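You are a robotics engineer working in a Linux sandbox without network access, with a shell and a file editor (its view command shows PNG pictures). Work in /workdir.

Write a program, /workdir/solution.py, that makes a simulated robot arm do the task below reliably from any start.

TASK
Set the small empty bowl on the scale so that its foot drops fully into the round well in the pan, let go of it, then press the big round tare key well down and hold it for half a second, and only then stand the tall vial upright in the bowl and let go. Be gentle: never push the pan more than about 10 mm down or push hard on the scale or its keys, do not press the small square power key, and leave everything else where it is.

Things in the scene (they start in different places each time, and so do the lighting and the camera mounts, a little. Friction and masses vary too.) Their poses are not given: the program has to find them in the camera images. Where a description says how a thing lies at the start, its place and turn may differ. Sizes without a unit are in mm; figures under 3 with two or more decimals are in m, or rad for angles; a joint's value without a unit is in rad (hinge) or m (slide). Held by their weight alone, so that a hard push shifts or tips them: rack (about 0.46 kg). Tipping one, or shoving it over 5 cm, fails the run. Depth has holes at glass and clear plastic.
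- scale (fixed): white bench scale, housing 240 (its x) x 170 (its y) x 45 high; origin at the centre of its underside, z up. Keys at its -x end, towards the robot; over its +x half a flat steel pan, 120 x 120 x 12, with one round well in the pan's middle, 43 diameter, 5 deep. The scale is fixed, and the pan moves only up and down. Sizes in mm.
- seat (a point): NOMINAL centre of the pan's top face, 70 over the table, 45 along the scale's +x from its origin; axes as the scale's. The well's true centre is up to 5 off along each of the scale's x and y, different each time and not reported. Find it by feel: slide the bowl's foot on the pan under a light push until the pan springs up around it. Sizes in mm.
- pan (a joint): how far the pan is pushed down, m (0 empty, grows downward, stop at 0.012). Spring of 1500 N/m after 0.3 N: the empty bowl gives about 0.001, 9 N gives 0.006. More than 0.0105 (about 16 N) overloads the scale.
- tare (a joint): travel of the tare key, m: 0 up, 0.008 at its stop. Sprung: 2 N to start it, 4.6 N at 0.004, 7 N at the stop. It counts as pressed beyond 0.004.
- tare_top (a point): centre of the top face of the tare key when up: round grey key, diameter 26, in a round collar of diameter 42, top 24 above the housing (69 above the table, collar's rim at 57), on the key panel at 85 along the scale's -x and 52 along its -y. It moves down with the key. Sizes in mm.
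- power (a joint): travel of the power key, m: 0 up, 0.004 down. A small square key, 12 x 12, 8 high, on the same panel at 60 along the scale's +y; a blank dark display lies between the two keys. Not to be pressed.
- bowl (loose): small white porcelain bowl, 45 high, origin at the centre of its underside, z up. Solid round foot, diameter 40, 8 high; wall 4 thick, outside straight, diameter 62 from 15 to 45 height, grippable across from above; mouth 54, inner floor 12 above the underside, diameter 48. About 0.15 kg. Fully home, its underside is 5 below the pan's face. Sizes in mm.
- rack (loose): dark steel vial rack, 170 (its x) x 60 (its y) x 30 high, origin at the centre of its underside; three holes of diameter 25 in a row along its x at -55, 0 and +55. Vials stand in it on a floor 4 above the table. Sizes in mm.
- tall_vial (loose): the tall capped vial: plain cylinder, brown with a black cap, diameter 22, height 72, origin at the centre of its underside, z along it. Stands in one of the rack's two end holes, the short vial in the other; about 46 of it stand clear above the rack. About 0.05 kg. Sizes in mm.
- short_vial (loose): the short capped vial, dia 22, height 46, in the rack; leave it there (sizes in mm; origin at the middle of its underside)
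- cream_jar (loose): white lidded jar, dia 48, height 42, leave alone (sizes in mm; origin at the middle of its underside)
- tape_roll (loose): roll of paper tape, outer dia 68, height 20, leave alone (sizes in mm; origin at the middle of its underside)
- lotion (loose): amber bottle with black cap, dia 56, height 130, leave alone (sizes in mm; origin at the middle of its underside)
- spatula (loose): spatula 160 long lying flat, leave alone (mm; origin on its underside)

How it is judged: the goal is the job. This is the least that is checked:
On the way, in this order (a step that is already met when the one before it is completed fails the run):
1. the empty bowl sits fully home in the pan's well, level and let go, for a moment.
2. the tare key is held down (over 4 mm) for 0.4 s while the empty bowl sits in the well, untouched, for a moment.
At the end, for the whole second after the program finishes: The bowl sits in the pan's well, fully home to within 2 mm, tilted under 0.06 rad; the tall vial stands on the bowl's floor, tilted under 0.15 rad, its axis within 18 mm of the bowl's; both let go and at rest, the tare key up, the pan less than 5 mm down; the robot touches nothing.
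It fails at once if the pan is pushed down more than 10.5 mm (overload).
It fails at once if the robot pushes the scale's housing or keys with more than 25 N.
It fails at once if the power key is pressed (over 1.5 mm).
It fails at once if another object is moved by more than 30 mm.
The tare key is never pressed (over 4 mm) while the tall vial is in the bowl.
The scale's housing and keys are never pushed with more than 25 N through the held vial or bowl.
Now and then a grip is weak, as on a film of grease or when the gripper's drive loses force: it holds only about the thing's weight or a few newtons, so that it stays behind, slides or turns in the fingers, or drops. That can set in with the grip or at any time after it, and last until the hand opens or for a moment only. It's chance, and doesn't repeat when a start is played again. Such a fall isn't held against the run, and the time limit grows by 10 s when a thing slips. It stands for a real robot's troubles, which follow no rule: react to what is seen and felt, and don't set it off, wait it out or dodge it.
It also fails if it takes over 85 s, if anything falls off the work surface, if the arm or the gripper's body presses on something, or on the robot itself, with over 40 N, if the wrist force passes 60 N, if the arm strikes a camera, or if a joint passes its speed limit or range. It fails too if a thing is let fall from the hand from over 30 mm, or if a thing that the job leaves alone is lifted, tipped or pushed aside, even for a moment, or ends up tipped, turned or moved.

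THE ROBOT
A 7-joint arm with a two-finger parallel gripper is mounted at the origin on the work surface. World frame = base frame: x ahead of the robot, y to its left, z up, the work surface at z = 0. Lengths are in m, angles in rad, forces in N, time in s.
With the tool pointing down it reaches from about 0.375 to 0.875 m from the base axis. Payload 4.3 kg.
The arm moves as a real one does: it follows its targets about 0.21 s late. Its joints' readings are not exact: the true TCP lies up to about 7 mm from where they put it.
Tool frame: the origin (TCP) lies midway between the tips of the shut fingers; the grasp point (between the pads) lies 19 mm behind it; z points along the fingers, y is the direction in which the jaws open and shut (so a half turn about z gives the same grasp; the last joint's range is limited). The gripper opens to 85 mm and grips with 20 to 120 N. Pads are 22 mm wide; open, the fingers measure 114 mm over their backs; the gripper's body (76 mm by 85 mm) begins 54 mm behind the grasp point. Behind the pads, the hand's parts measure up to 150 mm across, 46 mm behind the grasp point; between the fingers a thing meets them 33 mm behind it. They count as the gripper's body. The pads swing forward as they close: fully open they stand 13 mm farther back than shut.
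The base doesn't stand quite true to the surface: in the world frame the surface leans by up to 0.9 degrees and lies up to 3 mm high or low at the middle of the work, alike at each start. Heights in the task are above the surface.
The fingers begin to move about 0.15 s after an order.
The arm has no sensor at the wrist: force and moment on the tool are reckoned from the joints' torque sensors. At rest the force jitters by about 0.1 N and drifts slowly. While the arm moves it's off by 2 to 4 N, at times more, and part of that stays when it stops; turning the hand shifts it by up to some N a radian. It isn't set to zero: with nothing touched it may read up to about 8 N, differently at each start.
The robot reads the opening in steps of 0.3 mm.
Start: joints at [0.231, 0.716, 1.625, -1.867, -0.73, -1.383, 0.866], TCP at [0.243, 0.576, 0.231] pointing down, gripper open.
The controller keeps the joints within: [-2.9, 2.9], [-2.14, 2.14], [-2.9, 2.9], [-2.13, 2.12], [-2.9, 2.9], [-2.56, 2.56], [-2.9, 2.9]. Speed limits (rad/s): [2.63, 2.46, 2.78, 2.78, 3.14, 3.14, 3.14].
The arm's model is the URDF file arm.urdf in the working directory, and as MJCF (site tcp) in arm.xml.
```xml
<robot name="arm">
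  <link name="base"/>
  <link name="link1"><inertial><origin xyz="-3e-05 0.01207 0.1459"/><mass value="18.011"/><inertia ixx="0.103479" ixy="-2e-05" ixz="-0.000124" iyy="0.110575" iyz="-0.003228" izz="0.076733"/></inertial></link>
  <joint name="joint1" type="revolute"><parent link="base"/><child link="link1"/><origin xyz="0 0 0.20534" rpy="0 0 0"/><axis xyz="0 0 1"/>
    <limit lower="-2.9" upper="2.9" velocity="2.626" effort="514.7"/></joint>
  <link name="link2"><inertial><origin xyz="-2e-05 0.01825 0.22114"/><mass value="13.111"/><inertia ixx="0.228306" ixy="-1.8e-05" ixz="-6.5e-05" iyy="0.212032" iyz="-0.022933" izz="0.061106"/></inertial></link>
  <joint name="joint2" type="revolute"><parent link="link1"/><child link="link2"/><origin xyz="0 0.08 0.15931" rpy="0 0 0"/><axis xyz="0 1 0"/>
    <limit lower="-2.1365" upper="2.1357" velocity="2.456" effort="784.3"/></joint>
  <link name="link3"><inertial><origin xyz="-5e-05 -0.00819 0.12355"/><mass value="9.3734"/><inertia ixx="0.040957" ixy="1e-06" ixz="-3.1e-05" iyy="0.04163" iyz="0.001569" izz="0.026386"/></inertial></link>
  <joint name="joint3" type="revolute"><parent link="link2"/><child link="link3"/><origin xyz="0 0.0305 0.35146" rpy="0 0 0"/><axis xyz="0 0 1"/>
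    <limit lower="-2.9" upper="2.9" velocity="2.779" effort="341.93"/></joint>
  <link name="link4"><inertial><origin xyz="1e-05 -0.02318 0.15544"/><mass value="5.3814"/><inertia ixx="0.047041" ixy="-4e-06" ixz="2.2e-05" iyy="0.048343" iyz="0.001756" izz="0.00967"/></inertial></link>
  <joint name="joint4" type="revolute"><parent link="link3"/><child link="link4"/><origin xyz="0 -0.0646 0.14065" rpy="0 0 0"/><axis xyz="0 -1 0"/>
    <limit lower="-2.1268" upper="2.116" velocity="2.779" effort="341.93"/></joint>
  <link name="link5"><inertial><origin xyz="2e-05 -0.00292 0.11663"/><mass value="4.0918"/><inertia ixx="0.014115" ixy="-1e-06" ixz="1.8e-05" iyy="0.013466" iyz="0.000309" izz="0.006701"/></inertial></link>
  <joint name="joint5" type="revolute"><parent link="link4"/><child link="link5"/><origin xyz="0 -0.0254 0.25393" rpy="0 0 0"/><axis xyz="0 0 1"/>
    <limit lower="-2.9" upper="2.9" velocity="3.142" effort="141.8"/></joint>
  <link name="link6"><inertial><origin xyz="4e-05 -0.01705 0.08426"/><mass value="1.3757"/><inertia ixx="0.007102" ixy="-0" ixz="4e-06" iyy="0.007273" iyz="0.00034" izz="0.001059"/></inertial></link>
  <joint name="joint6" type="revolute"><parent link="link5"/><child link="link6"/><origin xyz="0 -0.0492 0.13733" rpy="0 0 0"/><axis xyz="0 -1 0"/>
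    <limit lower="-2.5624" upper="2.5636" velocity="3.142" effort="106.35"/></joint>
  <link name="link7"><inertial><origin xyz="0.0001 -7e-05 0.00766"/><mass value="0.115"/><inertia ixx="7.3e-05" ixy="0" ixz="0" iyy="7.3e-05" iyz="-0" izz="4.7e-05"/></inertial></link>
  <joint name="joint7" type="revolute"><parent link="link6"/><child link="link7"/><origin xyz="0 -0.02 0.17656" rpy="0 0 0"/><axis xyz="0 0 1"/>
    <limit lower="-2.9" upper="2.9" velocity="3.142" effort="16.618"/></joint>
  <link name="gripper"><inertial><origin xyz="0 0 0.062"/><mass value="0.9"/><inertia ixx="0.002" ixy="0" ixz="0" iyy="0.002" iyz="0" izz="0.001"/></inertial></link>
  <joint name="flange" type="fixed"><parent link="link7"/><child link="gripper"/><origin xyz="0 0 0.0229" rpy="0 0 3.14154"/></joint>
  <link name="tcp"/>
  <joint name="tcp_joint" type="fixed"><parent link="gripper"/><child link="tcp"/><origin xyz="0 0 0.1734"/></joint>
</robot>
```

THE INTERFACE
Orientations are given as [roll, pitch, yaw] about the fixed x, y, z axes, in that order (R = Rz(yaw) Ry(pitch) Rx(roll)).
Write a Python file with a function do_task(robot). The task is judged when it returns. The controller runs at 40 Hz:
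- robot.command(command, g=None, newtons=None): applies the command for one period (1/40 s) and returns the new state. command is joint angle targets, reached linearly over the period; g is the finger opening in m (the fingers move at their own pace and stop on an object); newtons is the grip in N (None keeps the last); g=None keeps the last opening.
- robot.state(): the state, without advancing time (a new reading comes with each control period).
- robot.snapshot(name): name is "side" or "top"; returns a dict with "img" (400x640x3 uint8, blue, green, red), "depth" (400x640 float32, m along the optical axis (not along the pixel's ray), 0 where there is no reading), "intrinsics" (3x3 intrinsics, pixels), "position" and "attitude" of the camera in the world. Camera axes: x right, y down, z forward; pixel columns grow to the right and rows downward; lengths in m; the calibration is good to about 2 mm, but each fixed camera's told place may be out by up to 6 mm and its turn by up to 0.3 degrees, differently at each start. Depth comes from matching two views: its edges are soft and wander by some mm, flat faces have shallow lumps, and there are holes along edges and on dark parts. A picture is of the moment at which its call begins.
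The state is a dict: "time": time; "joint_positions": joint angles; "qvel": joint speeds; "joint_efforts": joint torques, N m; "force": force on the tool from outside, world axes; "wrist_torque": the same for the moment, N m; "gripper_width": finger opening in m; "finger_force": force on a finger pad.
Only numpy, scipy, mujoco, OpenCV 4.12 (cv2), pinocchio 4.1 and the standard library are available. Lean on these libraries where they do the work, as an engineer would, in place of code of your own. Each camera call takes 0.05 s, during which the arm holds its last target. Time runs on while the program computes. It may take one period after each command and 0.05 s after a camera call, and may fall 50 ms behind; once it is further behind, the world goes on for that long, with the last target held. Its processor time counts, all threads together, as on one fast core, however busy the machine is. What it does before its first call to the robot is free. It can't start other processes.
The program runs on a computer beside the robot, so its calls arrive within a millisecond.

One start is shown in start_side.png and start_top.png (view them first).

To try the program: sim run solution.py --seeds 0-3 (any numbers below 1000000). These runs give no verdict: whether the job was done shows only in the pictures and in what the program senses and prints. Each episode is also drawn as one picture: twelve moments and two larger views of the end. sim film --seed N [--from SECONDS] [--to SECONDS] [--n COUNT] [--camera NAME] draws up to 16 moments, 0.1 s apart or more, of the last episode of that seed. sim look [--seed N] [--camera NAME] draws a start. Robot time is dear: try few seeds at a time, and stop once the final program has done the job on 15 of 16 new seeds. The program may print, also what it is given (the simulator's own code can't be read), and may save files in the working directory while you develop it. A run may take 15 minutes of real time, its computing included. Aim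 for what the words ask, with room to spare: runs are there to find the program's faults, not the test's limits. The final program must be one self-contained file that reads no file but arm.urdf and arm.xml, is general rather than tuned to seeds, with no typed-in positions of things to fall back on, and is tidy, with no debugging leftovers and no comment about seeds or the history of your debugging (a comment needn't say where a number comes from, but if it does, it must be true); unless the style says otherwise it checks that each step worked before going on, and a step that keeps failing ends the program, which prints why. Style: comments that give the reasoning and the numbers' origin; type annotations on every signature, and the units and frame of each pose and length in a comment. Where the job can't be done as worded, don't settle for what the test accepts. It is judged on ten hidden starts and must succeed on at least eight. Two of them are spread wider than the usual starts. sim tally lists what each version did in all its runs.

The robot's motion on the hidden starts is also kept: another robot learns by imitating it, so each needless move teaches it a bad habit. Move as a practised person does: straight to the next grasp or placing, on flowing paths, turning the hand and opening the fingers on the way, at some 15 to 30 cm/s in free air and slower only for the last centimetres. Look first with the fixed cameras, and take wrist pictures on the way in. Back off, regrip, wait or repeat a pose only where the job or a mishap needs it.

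```bash
cd /workdir; ls -la; cat arm.xml; sim --help; nproc
```

View /workdir/start_side.png

View /workdir/start_top.png

```text
total 724
drwxr-xr-x  3 agent agent   4096 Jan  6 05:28 .
drwxr-xr-x 23 root  root    4096 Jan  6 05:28 ..
-rw-r--r--  1 agent agent   3497 Jan  1  1970 arm.urdf
-rw-r--r--  1 agent agent   2430 Jan  1  1970 arm.xml
drwxr-xr-x  2 agent agent   4096 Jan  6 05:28 pics
-rw-r--r--  1 agent agent 358582 Jan  1  1970 start_side.png
-rw-r--r--  1 agent agent 359422 Jan  1  1970 start_top.png
<mujoco model="arm">
  <compiler angle="radian" eulerseq="XYZ"/>
  <worldbody>
    <body name="link1" pos="0 0 0.20534" euler="0 0 0">
      <joint name="joint1" axis="0 0 1" range="-2.9 2.9" armature="33.3"/>
      <inertial pos="-3e-05 0.01207 0.1459" mass="18.011" fullinertia="0.103479 0.110575 0.076733 -2e-05 -0.000124 -0.003228"/>
      <body name="link2" pos="0 0.08 0.15931" euler="0 0 0">
        <joint name="joint2" axis="0 1 0" range="-2.1365 2.1357" armature="64.1"/>
        <inertial pos="-2e-05 0.01825 0.22114" mass="13.111" fullinertia="0.228306 0.212032 0.061106 -1.8e-05 -6.5e-05 -0.022933"/>
        <body name="link3" pos="0 0.0305 0.35146" euler="0 0 0">
          <joint name="joint3" axis="0 0 1" range="-2.9 2.9" armature="18.8"/>
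          <inertial pos="-5e-05 -0.00819 0.12355" mass="9.3734" fullinertia="0.040957 0.04163 0.026386 1e-06 -3.1e-05 0.001569"/>
          <body name="link4" pos="0 -0.0646 0.14065" euler="0 0 0">
            <joint name="joint4" axis="0 -1 0" range="-2.1268 2.116" armature="18.7"/>
            <inertial pos="1e-05 -0.02318 0.15544" mass="5.3814" fullinertia="0.047041 0.048343 0.00967 -4e-06 2.2e-05 0.001756"/>
            <body name="link5" pos="0 -0.0254 0.25393" euler="0 0 0">
              <joint name="joint5" axis="0 0 1" range="-2.9 2.9" armature="3.79"/>
              <inertial pos="2e-05 -0.00292 0.11663" mass="4.0918" fullinertia="0.014115 0.013466 0.006701 -1e-06 1.8e-05 0.000309"/>
              <body name="link6" pos="0 -0.0492 0.13733" euler="0 0 0">
                <joint name="joint6" axis="0 -1 0" range="-2.5624 2.5636" armature="2.15"/>
                <inertial pos="4e-05 -0.01705 0.08426" mass="1.3757" fullinertia="0.007102 0.007273 0.001059 -0 4e-06 0.00034"/>
                <body name="link7" pos="0 -0.02 0.17656" euler="0 0 0">
                  <joint name="joint7" axis="0 0 1" range="-2.9 2.9" armature="0.109"/>
                  <inertial pos="0.0001 -7e-05 0.00766" mass="0.115" fullinertia="7.3e-05 7.3e-05 4.7e-05 0 0 -0"/>
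                  <body name="gripper" pos="0 0 0.0229" euler="0 0 3.14154">
                    <inertial pos="0 0 0.062" mass="0.9" diaginertia="0.002 0.002 0.001"/>
                    <site name="tcp" pos="0 0 0.1734"/>
                  </body>
                </body>
              </body>
            </body>
          </body>
        </body>
      </body>
    </body>
  </worldbody>
</mujoco>usage: sim [-h] {run,look,film,tally} ...

positional arguments:
  {run,look,film,tally}

options:
  -h, --help            show this help message and exit
4
```

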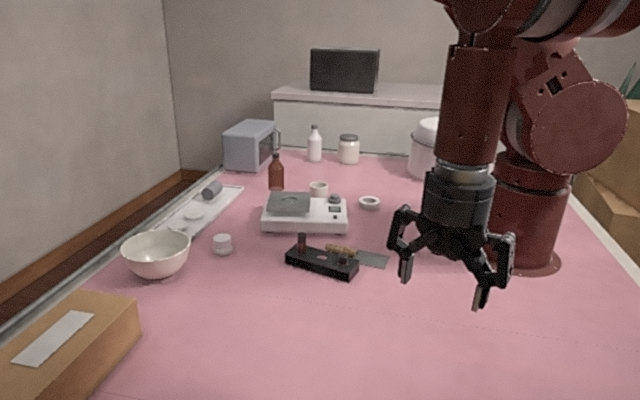

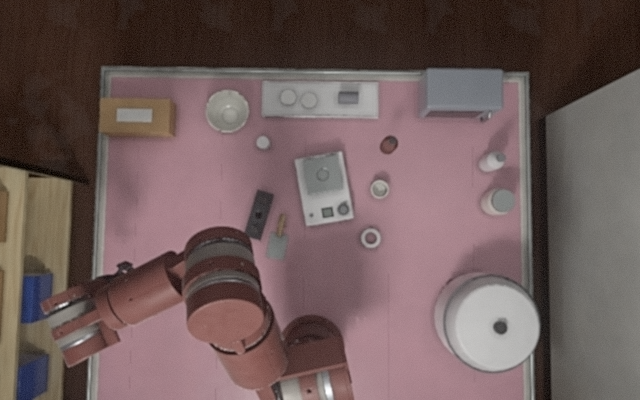

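```bash
cd /workdir; sim run --help; sim look --help; sim film --help; sim tally; cat arm.urdf | head -5; ls pics; python -c "import matplotlib" ; python --version
```

```text
usage: sim run [-h] [--seeds SEEDS] [--film] program

positional arguments:
  program

options:
  -h, --help     show this help message and exit
  --seeds SEEDS
  --film
usage: sim look [-h] [--seed SEED] [--camera CAMERA]

options:
  -h, --help       show this help message and exit
  --seed SEED
  --camera CAMERA
usage: sim film [-h] [--seed SEED] [--from START] [--to STOP] [--n N]
                [--camera CAMERA]

options:
  -h, --help       show this help message and exit
  --seed SEED
  --from START
  --to STOP
  --n N
  --camera CAMERA
no runs yet
<robot name="arm">
  <link name="base"/>
  <link name="link1"><inertial><origin xyz="-3e-05 0.01207 0.1459"/><mass value="18.011"/><inertia ixx="0.103479" ixy="-2e-05" ixz="-0.000124" iyy="0.110575" iyz="-0.003228" izz="0.076733"/></inertial></link>
  <joint name="joint1" type="revolute"><parent link="base"/><child link="link1"/><origin xyz="0 0 0.20534" rpy="0 0 0"/><axis xyz="0 0 1"/>
    <limit lower="-2.9" upper="2.9" velocity="2.626" effort="514.7"/></joint>
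Python 3.13.15
Traceback (most recent call last):
  File "<string>", line 1, in <module>
    import matplotlib
ModuleNotFoundError: No module named 'matplotlib'
```

```bash
cd /workdir; mkdir -p dev data; cat > dev/grab.py <<'E'
import numpy as np, pickle, time, os
def do_task(robot):
    d={'s':robot.state()}
    for k in range(3):
        for n in ('top','side'):
            d[n+str(k)]=robot.snapshot(n)
    print(d['s'])
    for n in ('top','side'):
        s=d[n+'0']; print(n,s['intrinsics'],s['position'],s['attitude'], s.keys())
    key='%.5f'%d['top0']['position'][0]
    print('KEY',key)
    pickle.dump(d,open('/workdir/data/g_%s.pkl'%key,'wb'))
E
sim run dev/grab.py --seeds 0-11; ls data pics
```

```text
seed 0: ran (1.6 s)
  peaks (forces smoothed over 0.04 s; joint_speed as a share of its limit): {'wrist_N': 0.06, 'joint_speed': 0.0}
  printed:
    {'time': 0.0, 'joint_positions': array([ 0.23061316,  0.71621639,  1.62432209, -1.86707857, -0.72986172,
           -1.38330366,  0.86590561]), 'qvel': array([-6.78323997e-04, -1.96222825e-04, -4.91618759e-04,  7.56406922e-05,
            1.95509602e-04,  7.49549375e-04,  1.70792684e-06]), 'joint_efforts': array([ -0.99981693, -88.36352053,  27.26639954,  23.49308958,
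            -0.8981681 ,  -0.27748886,  -0.12369726]), 'force': array([ 1.81983765,  1.94746112, -3.16310454]), 'wrist_torque': array([ 0.23789387, -0.43261541, -0.1307173 ]), 'finger_force': 0.0, 'gripper_width': 0.08528}
    top [[506.24800325   0.         311.61765535]
     [  0.         506.24800325 196.68119149]
     [  0.           0.           1.        ]] [ 0.42593838 -0.01904212  1.77648532] [-3.08964964  0.01121827 -1.57820068] dict_keys(['img', 'depth', 'intrinsics', 'position', 'attitude'])
    side [[423.93122441   0.         316.76982226]
     [  0.         423.93122441 200.34711988]
     [  0.           0.           1.        ]] [0.32971347 1.02422692 0.55274202] [-2.00683155 -0.02442028 -2.94948237] dict_keys(['img', 'depth', 'intrinsics', 'position', 'attitude'])
    KEY 0.42594
seed 1: ran (1.6 s)
  peaks (forces smoothed over 0.04 s; joint_speed as a share of its limit): {'wrist_N': 0.06, 'joint_speed': 0.0}
  printed:
    {'time': 0.0, 'joint_positions': array([ 0.23061679,  0.71621971,  1.62431703, -1.86708218, -0.7298607 ,
           -1.38329406,  0.86589844]), 'qvel': array([-5.85267083e-04,  4.01084196e-05,  7.22489426e-04,  6.26160834e-04,
            2.75390284e-04,  2.66511339e-04,  1.84023384e-04]), 'joint_efforts': array([ -0.91282069, -87.93910396,  27.03852215,  24.64465467,
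            -2.14853086,   0.53874449,  -0.14614122]), 'force': array([-0.13829073, -2.96189057, -0.84547189]), 'wrist_torque': array([-0.12847624,  0.04099132, -0.14732948]), 'finger_force': 0.0, 'gripper_width': 0.08528}
    top [[506.24800325   0.         311.61765535]
     [  0.         506.24800325 196.68119149]
     [  0.           0.           1.        ]] [ 0.40774126 -0.00905441  1.79848587] [-3.08443425  0.01437469 -1.59137671] dict_keys(['img', 'depth', 'intrinsics', 'position', 'attitude'])
    side [[423.93122441   0.         316.76982226]
     [  0.         423.93122441 200.34711988]
     [  0.           0.           1.        ]] [0.32906284 1.03870492 0.56841985] [-2.01490521  0.013567   -2.97125094] dict_keys(['img', 'depth', 'intrinsics', 'position', 'attitude'])
    KEY 0.40774
seed 2: ran (1.6 s)
  peaks (forces smoothed over 0.04 s; joint_speed as a share of its limit): {'wrist_N': 0.06, 'joint_speed': 0.0}
  printed:
    {'time': 0.0, 'joint_positions': array([ 0.23062167,  0.71621983,  1.62431936, -1.8670789 , -0.72986464,
           -1.38329115,  0.86590085]), 'qvel': array([ 3.54735060e-04,  2.94010902e-04,  4.16771542e-04, -3.88290385e-04,
            1.96832909e-04, -5.81921716e-05, -1.26875036e-05]), 'joint_efforts': array([-1.71503866e+00, -8.88485828e+01,  2.68237039e+01,  2.44109767e+01,
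           -2.01945303e+00, -2.42872267e-01, -2.07670815e-02]), 'force': array([-0.1499245 , -0.21989589, -3.00864587]), 'wrist_torque': array([ 0.12069841,  0.20041302, -0.02275558]), 'finger_force': 0.0, 'gripper_width': 0.08528}
    top [[506.24800325   0.         311.61765535]
     [  0.         506.24800325 196.68119149]
     [  0.           0.           1.        ]] [0.41907072 0.00733573 1.80546282] [-3.08554264 -0.00512852 -1.55849901] dict_keys(['img', 'depth', 'intrinsics', 'position', 'attitude'])
    side [[423.93122441   0.         316.76982226]
     [  0.         423.93122441 200.34711988]
     [  0.           0.           1.        ]] [0.326318   1.0415089  0.59068229] [-2.02542331 -0.01111423 -2.94710668] dict_keys(['img', 'depth', 'intrinsics', 'position', 'attitude'])
    KEY 0.41907
seed 3: ran (1.6 s)
  peaks (forces smoothed over 0.04 s; joint_speed as a share of its limit): {'wrist_N': 0.06, 'joint_speed': 0.0}
  printed:
    {'time': 0.0, 'joint_positions': array([ 0.23061815,  0.71621918,  1.62431574, -1.86707932, -0.72985582,
           -1.38329598,  0.865902  ]), 'qvel': array([ 2.25605999e-05,  4.19605377e-04, -9.01740308e-05, -2.40124262e-04,
           -1.11474020e-04, -6.03726369e-04, -9.56745716e-05]), 'joint_efforts': array([-1.12792805e+00, -8.69328218e+01,  2.60292592e+01,  2.26324703e+01,
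           -1.11357557e+00, -1.22487363e-01, -1.99054923e-02]), 'force': array([1.25526175, 0.72803541, 1.54909857]), 'wrist_torque': array([ 0.0957761 , -0.12059919, -0.02916872]), 'finger_force': 0.0, 'gripper_width': 0.08528}
    top [[506.24800325   0.         311.61765535]
     [  0.         506.24800325 196.68119149]
     [  0.           0.           1.        ]] [ 0.43313861 -0.00864511  1.80382906] [-3.10578399  0.01705802 -1.54747173] dict_keys(['img', 'depth', 'intrinsics', 'position', 'attitude'])
    side [[423.93122441   0.         316.76982226]
     [  0.         423.93122441 200.34711988]
     [  0.           0.           1.        ]] [0.30926835 1.0480699  0.55391304] [-1.98007665 -0.01565121 -2.95498353] dict_keys(['img', 'depth', 'intrinsics', 'position', 'attitude'])
    KEY 0.43314
seed 4: ran (1.6 s)
  peaks (forces smoothed over 0.04 s; joint_speed as a share of its limit): {'wrist_N': 0.06, 'joint_speed': 0.0}
  printed:
    {'time': 0.0, 'joint_positions': array([ 0.23061764,  0.71621986,  1.62431834, -1.86707641, -0.72985994,
           -1.38329622,  0.86589413]), 'qvel': array([-2.25948855e-04, -2.15262742e-04, -2.56740891e-04,  2.25723246e-04,
            1.32591877e-04, -3.44001537e-04, -9.73245330e-05]), 'joint_efforts': array([ -3.49672728, -88.34408281,  25.31832934,  24.60022229,
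            -3.09704829,  -0.42699952,  -0.24112305]), 'force': array([-3.95543536, -0.99769795, -0.81313625]), 'wrist_torque': array([-0.09540855,  0.60310119, -0.23005538]), 'finger_force': 0.0, 'gripper_width': 0.08528}
    top [[506.24800325   0.         311.61765535]
     [  0.         506.24800325 196.68119149]
     [  0.           0.           1.        ]] [ 0.41029828 -0.02139372  1.79938269] [-3.07910393  0.02433836 -1.55761582] dict_keys(['img', 'depth', 'intrinsics', 'position', 'attitude'])
    side [[423.93122441   0.         316.76982226]
     [  0.         423.93122441 200.34711988]
     [  0.           0.           1.        ]] [0.34448535 1.01026441 0.58226166] [-2.0254154  -0.01399568 -2.99196452] dict_keys(['img', 'depth', 'intrinsics', 'position', 'attitude'])
    KEY 0.41030
seed 5: ran (1.6 s)
  peaks (forces smoothed over 0.04 s; joint_speed as a share of its limit): {'wrist_N': 0.06, 'joint_speed': 0.0}
  printed:
    {'time': 0.0, 'joint_positions': array([ 0.23061843,  0.71621602,  1.62431739, -1.86708485, -0.72985925,
           -1.38330078,  0.86589303]), 'qvel': array([-3.54086238e-04, -4.96765477e-04,  2.28922652e-04,  6.57204951e-05,
            1.69028210e-04, -1.01913257e-03, -4.66281386e-04]), 'joint_efforts': array([ -1.71842071, -87.87038797,  26.70096128,  25.06613196,
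            -2.06245642,   0.84082549,   0.4082895 ]), 'force': array([-0.19925317, -2.05595844, -0.63518484]), 'wrist_torque': array([-0.60174826, -0.064338  ,  0.40669389]), 'finger_force': 0.0, 'gripper_width': 0.08528}
    top [[506.24800325   0.         311.61765535]
     [  0.         506.24800325 196.68119149]
     [  0.           0.           1.        ]] [0.41941832 0.00231458 1.78827443] [-3.09362702e+00  8.66422336e-04 -1.58690214e+00] dict_keys(['img', 'depth', 'intrinsics', 'position', 'attitude'])
    side [[423.93122441   0.         316.76982226]
     [  0.         423.93122441 200.34711988]
     [  0.           0.           1.        ]] [0.31142662 1.0361027  0.5725336 ] [-1.99968247  0.01859418 -2.96309859] dict_keys(['img', 'depth', 'intrinsics', 'position', 'attitude'])
    KEY 0.41942
seed 6: ran (1.6 s)
  peaks (forces smoothed over 0.04 s; joint_speed as a share of its limit): {'wrist_N': 0.06, 'joint_speed': 0.0}
  printed:
    {'time': 0.0, 'joint_positions': array([ 0.23061283,  0.71621542,  1.62431726, -1.86708087, -0.72986585,
           -1.38329178,  0.8658993 ]), 'qvel': array([-6.05115150e-09, -2.65080221e-04, -1.67663660e-04,  2.72793668e-04,
            1.80472410e-05, -3.82880723e-04, -3.70596846e-05]), 'joint_efforts': array([ -2.86332232, -87.457523  ,  24.99690351,  22.57803666,
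            -1.20142544,  -1.04364314,   0.20153747]), 'force': array([-0.37646099,  3.08360502,  0.2150929 ]), 'wrist_torque': array([0.42168375, 0.03846064, 0.20233464]), 'finger_force': 0.0, 'gripper_width': 0.08528}
    top [[506.24800325   0.         311.61765535]
     [  0.         506.24800325 196.68119149]
     [  0.           0.           1.        ]] [ 0.44631122 -0.02366198  1.7900541 ] [-3.10010732  0.0112169  -1.56034142] dict_keys(['img', 'depth', 'intrinsics', 'position', 'attitude'])
    side [[423.93122441   0.         316.76982226]
     [  0.         423.93122441 200.34711988]
     [  0.           0.           1.        ]] [0.33002377 1.02611012 0.56628038] [-1.99342044 -0.02829059 -2.96813614] dict_keys(['img', 'depth', 'intrinsics', 'position', 'attitude'])
    KEY 0.44631
seed 7: ran (1.6 s)
  peaks (forces smoothed over 0.04 s; joint_speed as a share of its limit): {'wrist_N': 0.06, 'joint_speed': 0.0}
  printed:
    {'time': 0.0, 'joint_positions': array([ 0.23061416,  0.71621999,  1.62431649, -1.86708624, -0.72985991,
           -1.38329961,  0.86589911]), 'qvel': array([-1.31506663e-05,  1.23188450e-04,  5.57634420e-04, -2.89065183e-04,
            1.23026947e-04,  3.24326980e-05, -3.35628972e-04]), 'joint_efforts': array([-7.57202107e-01, -8.75534691e+01,  2.69264507e+01,  2.41796706e+01,
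           -1.75626265e+00,  6.07527201e-01, -9.09305386e-04]), 'force': array([ 0.74508539, -2.07342106,  0.0451935 ]), 'wrist_torque': array([-0.2409909 , -0.08169378,  0.00417475]), 'finger_force': 0.0, 'gripper_width': 0.08528}
    top [[506.24800325   0.         311.61765535]
     [  0.         506.24800325 196.68119149]
     [  0.           0.           1.        ]] [ 0.40668009 -0.01769901  1.78114732] [-3.07853768  0.02170514 -1.54199955] dict_keys(['img', 'depth', 'intrinsics', 'position', 'attitude'])
    side [[423.93122441   0.         316.76982226]
     [  0.         423.93122441 200.34711988]
     [  0.           0.           1.        ]] [0.31217883 1.02034211 0.57258073] [-2.03659854  0.01904238 -2.96675065] dict_keys(['img', 'depth', 'intrinsics', 'position', 'attitude'])
    KEY 0.40668
seed 8: ran (1.6 s)
  peaks (forces smoothed over 0.04 s; joint_speed as a share of its limit): {'wrist_N': 0.06, 'joint_speed': 0.0}
  printed:
    {'time': 0.0, 'joint_positions': array([ 0.23061702,  0.71621749,  1.6243108 , -1.86707686, -0.72985743,
           -1.38329065,  0.86590261]), 'qvel': array([-1.65461955e-05,  7.49486127e-05,  4.71462994e-05,  2.29563204e-04,
            6.76605890e-05, -6.79114873e-04, -6.42188575e-04]), 'joint_efforts': array([-1.76735816e+00, -8.69198989e+01,  2.55766866e+01,  2.32819023e+01,
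           -1.83282050e+00,  5.97208112e-02,  4.62937134e-02]), 'force': array([-0.41082627, -0.86336057,  2.27119132]), 'wrist_torque': array([-0.10433414,  0.17569914,  0.04035679]), 'finger_force': 0.0, 'gripper_width': 0.08528}
    top [[506.24800325   0.         311.61765535]
     [  0.         506.24800325 196.68119149]
     [  0.           0.           1.        ]] [ 4.39023844e-01 -5.54970171e-04  1.79468035e+00] [-3.10153784 -0.00679459 -1.54697475] dict_keys(['img', 'depth', 'intrinsics', 'position', 'attitude'])
    side [[423.93122441   0.         316.76982226]
     [  0.         423.93122441 200.34711988]
     [  0.           0.           1.        ]] [0.34356636 1.02609918 0.5921072 ] [-2.01920871 -0.00867483 -2.97416688] dict_keys(['img', 'depth', 'intrinsics', 'position', 'attitude'])
    KEY 0.43902
seed 9: ran (1.6 s)
  peaks (forces smoothed over 0.04 s; joint_speed as a share of its limit): {'wrist_N': 0.06, 'joint_speed': 0.0}
  printed:
    {'time': 0.0, 'joint_positions': array([ 0.23062138,  0.71621459,  1.62432303, -1.86707243, -0.72986567,
           -1.38329357,  0.86590067]), 'qvel': array([-2.32327977e-04,  2.67149884e-05,  1.42327686e-04, -2.25974799e-04,
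           -1.10150393e-04, -1.42800030e-04,  1.02722188e-06]), 'joint_efforts': array([-2.10914453e+00, -8.76577528e+01,  2.60478239e+01,  2.40428884e+01,
           -1.80360960e+00, -6.30846945e-02,  8.11692594e-03]), 'force': array([-0.91022356, -0.53288085, -0.5236626 ]), 'wrist_torque': array([ 0.0414627 , -0.07197622,  0.00984375]), 'finger_force': 0.0, 'gripper_width': 0.08528}
    top [[506.24800325   0.         311.61765535]
     [  0.         506.24800325 196.68119149]
     [  0.           0.           1.        ]] [ 0.41903213 -0.00947989  1.80241862] [-3.08302363  0.01042049 -1.59800531] dict_keys(['img', 'depth', 'intrinsics', 'position', 'attitude'])
    side [[423.93122441   0.         316.76982226]
     [  0.         423.93122441 200.34711988]
     [  0.           0.           1.        ]] [0.34303237 1.04048129 0.57549204] [-2.02285745 -0.03182155 -2.94775087] dict_keys(['img', 'depth', 'intrinsics', 'position', 'attitude'])
    KEY 0.41903
seed 10: ran (1.6 s)
  peaks (forces smoothed over 0.04 s; joint_speed as a share of its limit): {'wrist_N': 0.06, 'joint_speed': 0.0}
  printed:
    {'time': 0.0, 'joint_positions': array([ 0.23061674,  0.71622349,  1.62431734, -1.86707669, -0.7298589 ,
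           -1.38329898,  0.86589681]), 'qvel': array([ 3.45109481e-04, -1.46242636e-04,  1.92051207e-04,  1.05992679e-04,
           -9.93010461e-05, -4.95496141e-04, -3.71884975e-04]), 'joint_efforts': array([-2.40542696e+00, -8.69502329e+01,  2.54202858e+01,  2.24673362e+01,
           -1.05628753e+00,  5.75395738e-02,  5.37535962e-01]), 'force': array([1.40986159, 4.03558197, 2.34863736]), 'wrist_torque': array([-0.78186764, -0.04484524,  0.54455521]), 'finger_force': 0.0, 'gripper_width': 0.08528}
    top [[506.24800325   0.         311.61765535]
     [  0.         506.24800325 196.68119149]
     [  0.           0.           1.        ]] [ 0.44558374 -0.01668783  1.80654114] [-3.11571966  0.00905969 -1.54468248] dict_keys(['img', 'depth', 'intrinsics', 'position', 'attitude'])
    side [[423.93122441   0.         316.76982226]
     [  0.         423.93122441 200.34711988]
     [  0.           0.           1.        ]] [0.34491767 1.04408587 0.59044184] [-2.02233719 -0.03569524 -2.95777843] dict_keys(['img', 'depth', 'intrinsics', 'position', 'attitude'])
    KEY 0.44558
seed 11: ran (1.6 s)
  peaks (forces smoothed over 0.04 s; joint_speed as a share of its limit): {'wrist_N': 0.06, 'joint_speed': 0.0}
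  printed:
    {'time': 0.0, 'joint_positions': array([ 0.23062117,  0.71621848,  1.62431224, -1.86708849, -0.72985881,
           -1.38329103,  0.8658994 ]), 'qvel': array([-6.09812188e-04, -4.66103457e-04, -5.92676499e-05, -6.73655404e-05,
           -1.34207039e-04, -5.14757516e-04, -5.95429728e-04]), 'joint_efforts': array([ -3.26313782, -88.25687167,  25.73055201,  24.251964  ,
            -1.95955071,  -0.39575828,   0.11271079]), 'force': array([-1.8614433 ,  1.58895934, -1.95961361]), 'wrist_torque': array([-0.13543704, -0.03142314,  0.10527923]), 'finger_force': 0.0, 'gripper_width': 0.08528}
    top [[506.24800325   0.         311.61765535]
     [  0.         506.24800325 196.68119149]
     [  0.           0.           1.        ]] [ 0.41568058 -0.01699798  1.80822065] [-3.08848192  0.02130167 -1.57695825] dict_keys(['img', 'depth', 'intrinsics', 'position', 'attitude'])
    side [[423.93122441   0.         316.76982226]
     [  0.         423.93122441 200.34711988]
     [  0.           0.           1.        ]] [0.33684364 1.0216264  0.59520359] [-2.04669739 -0.00462871 -2.98165824] dict_keys(['img', 'depth', 'intrinsics', 'position', 'attitude'])
    KEY 0.41568
12 run
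data:
g_0.40668.pkl
g_0.40774.pkl
g_0.41030.pkl
g_0.41568.pkl
g_0.41903.pkl
g_0.41907.pkl
g_0.41942.pkl
g_0.42594.pkl
g_0.43314.pkl
g_0.43902.pkl
g_0.44558.pkl
g_0.44631.pkl

pics:
```

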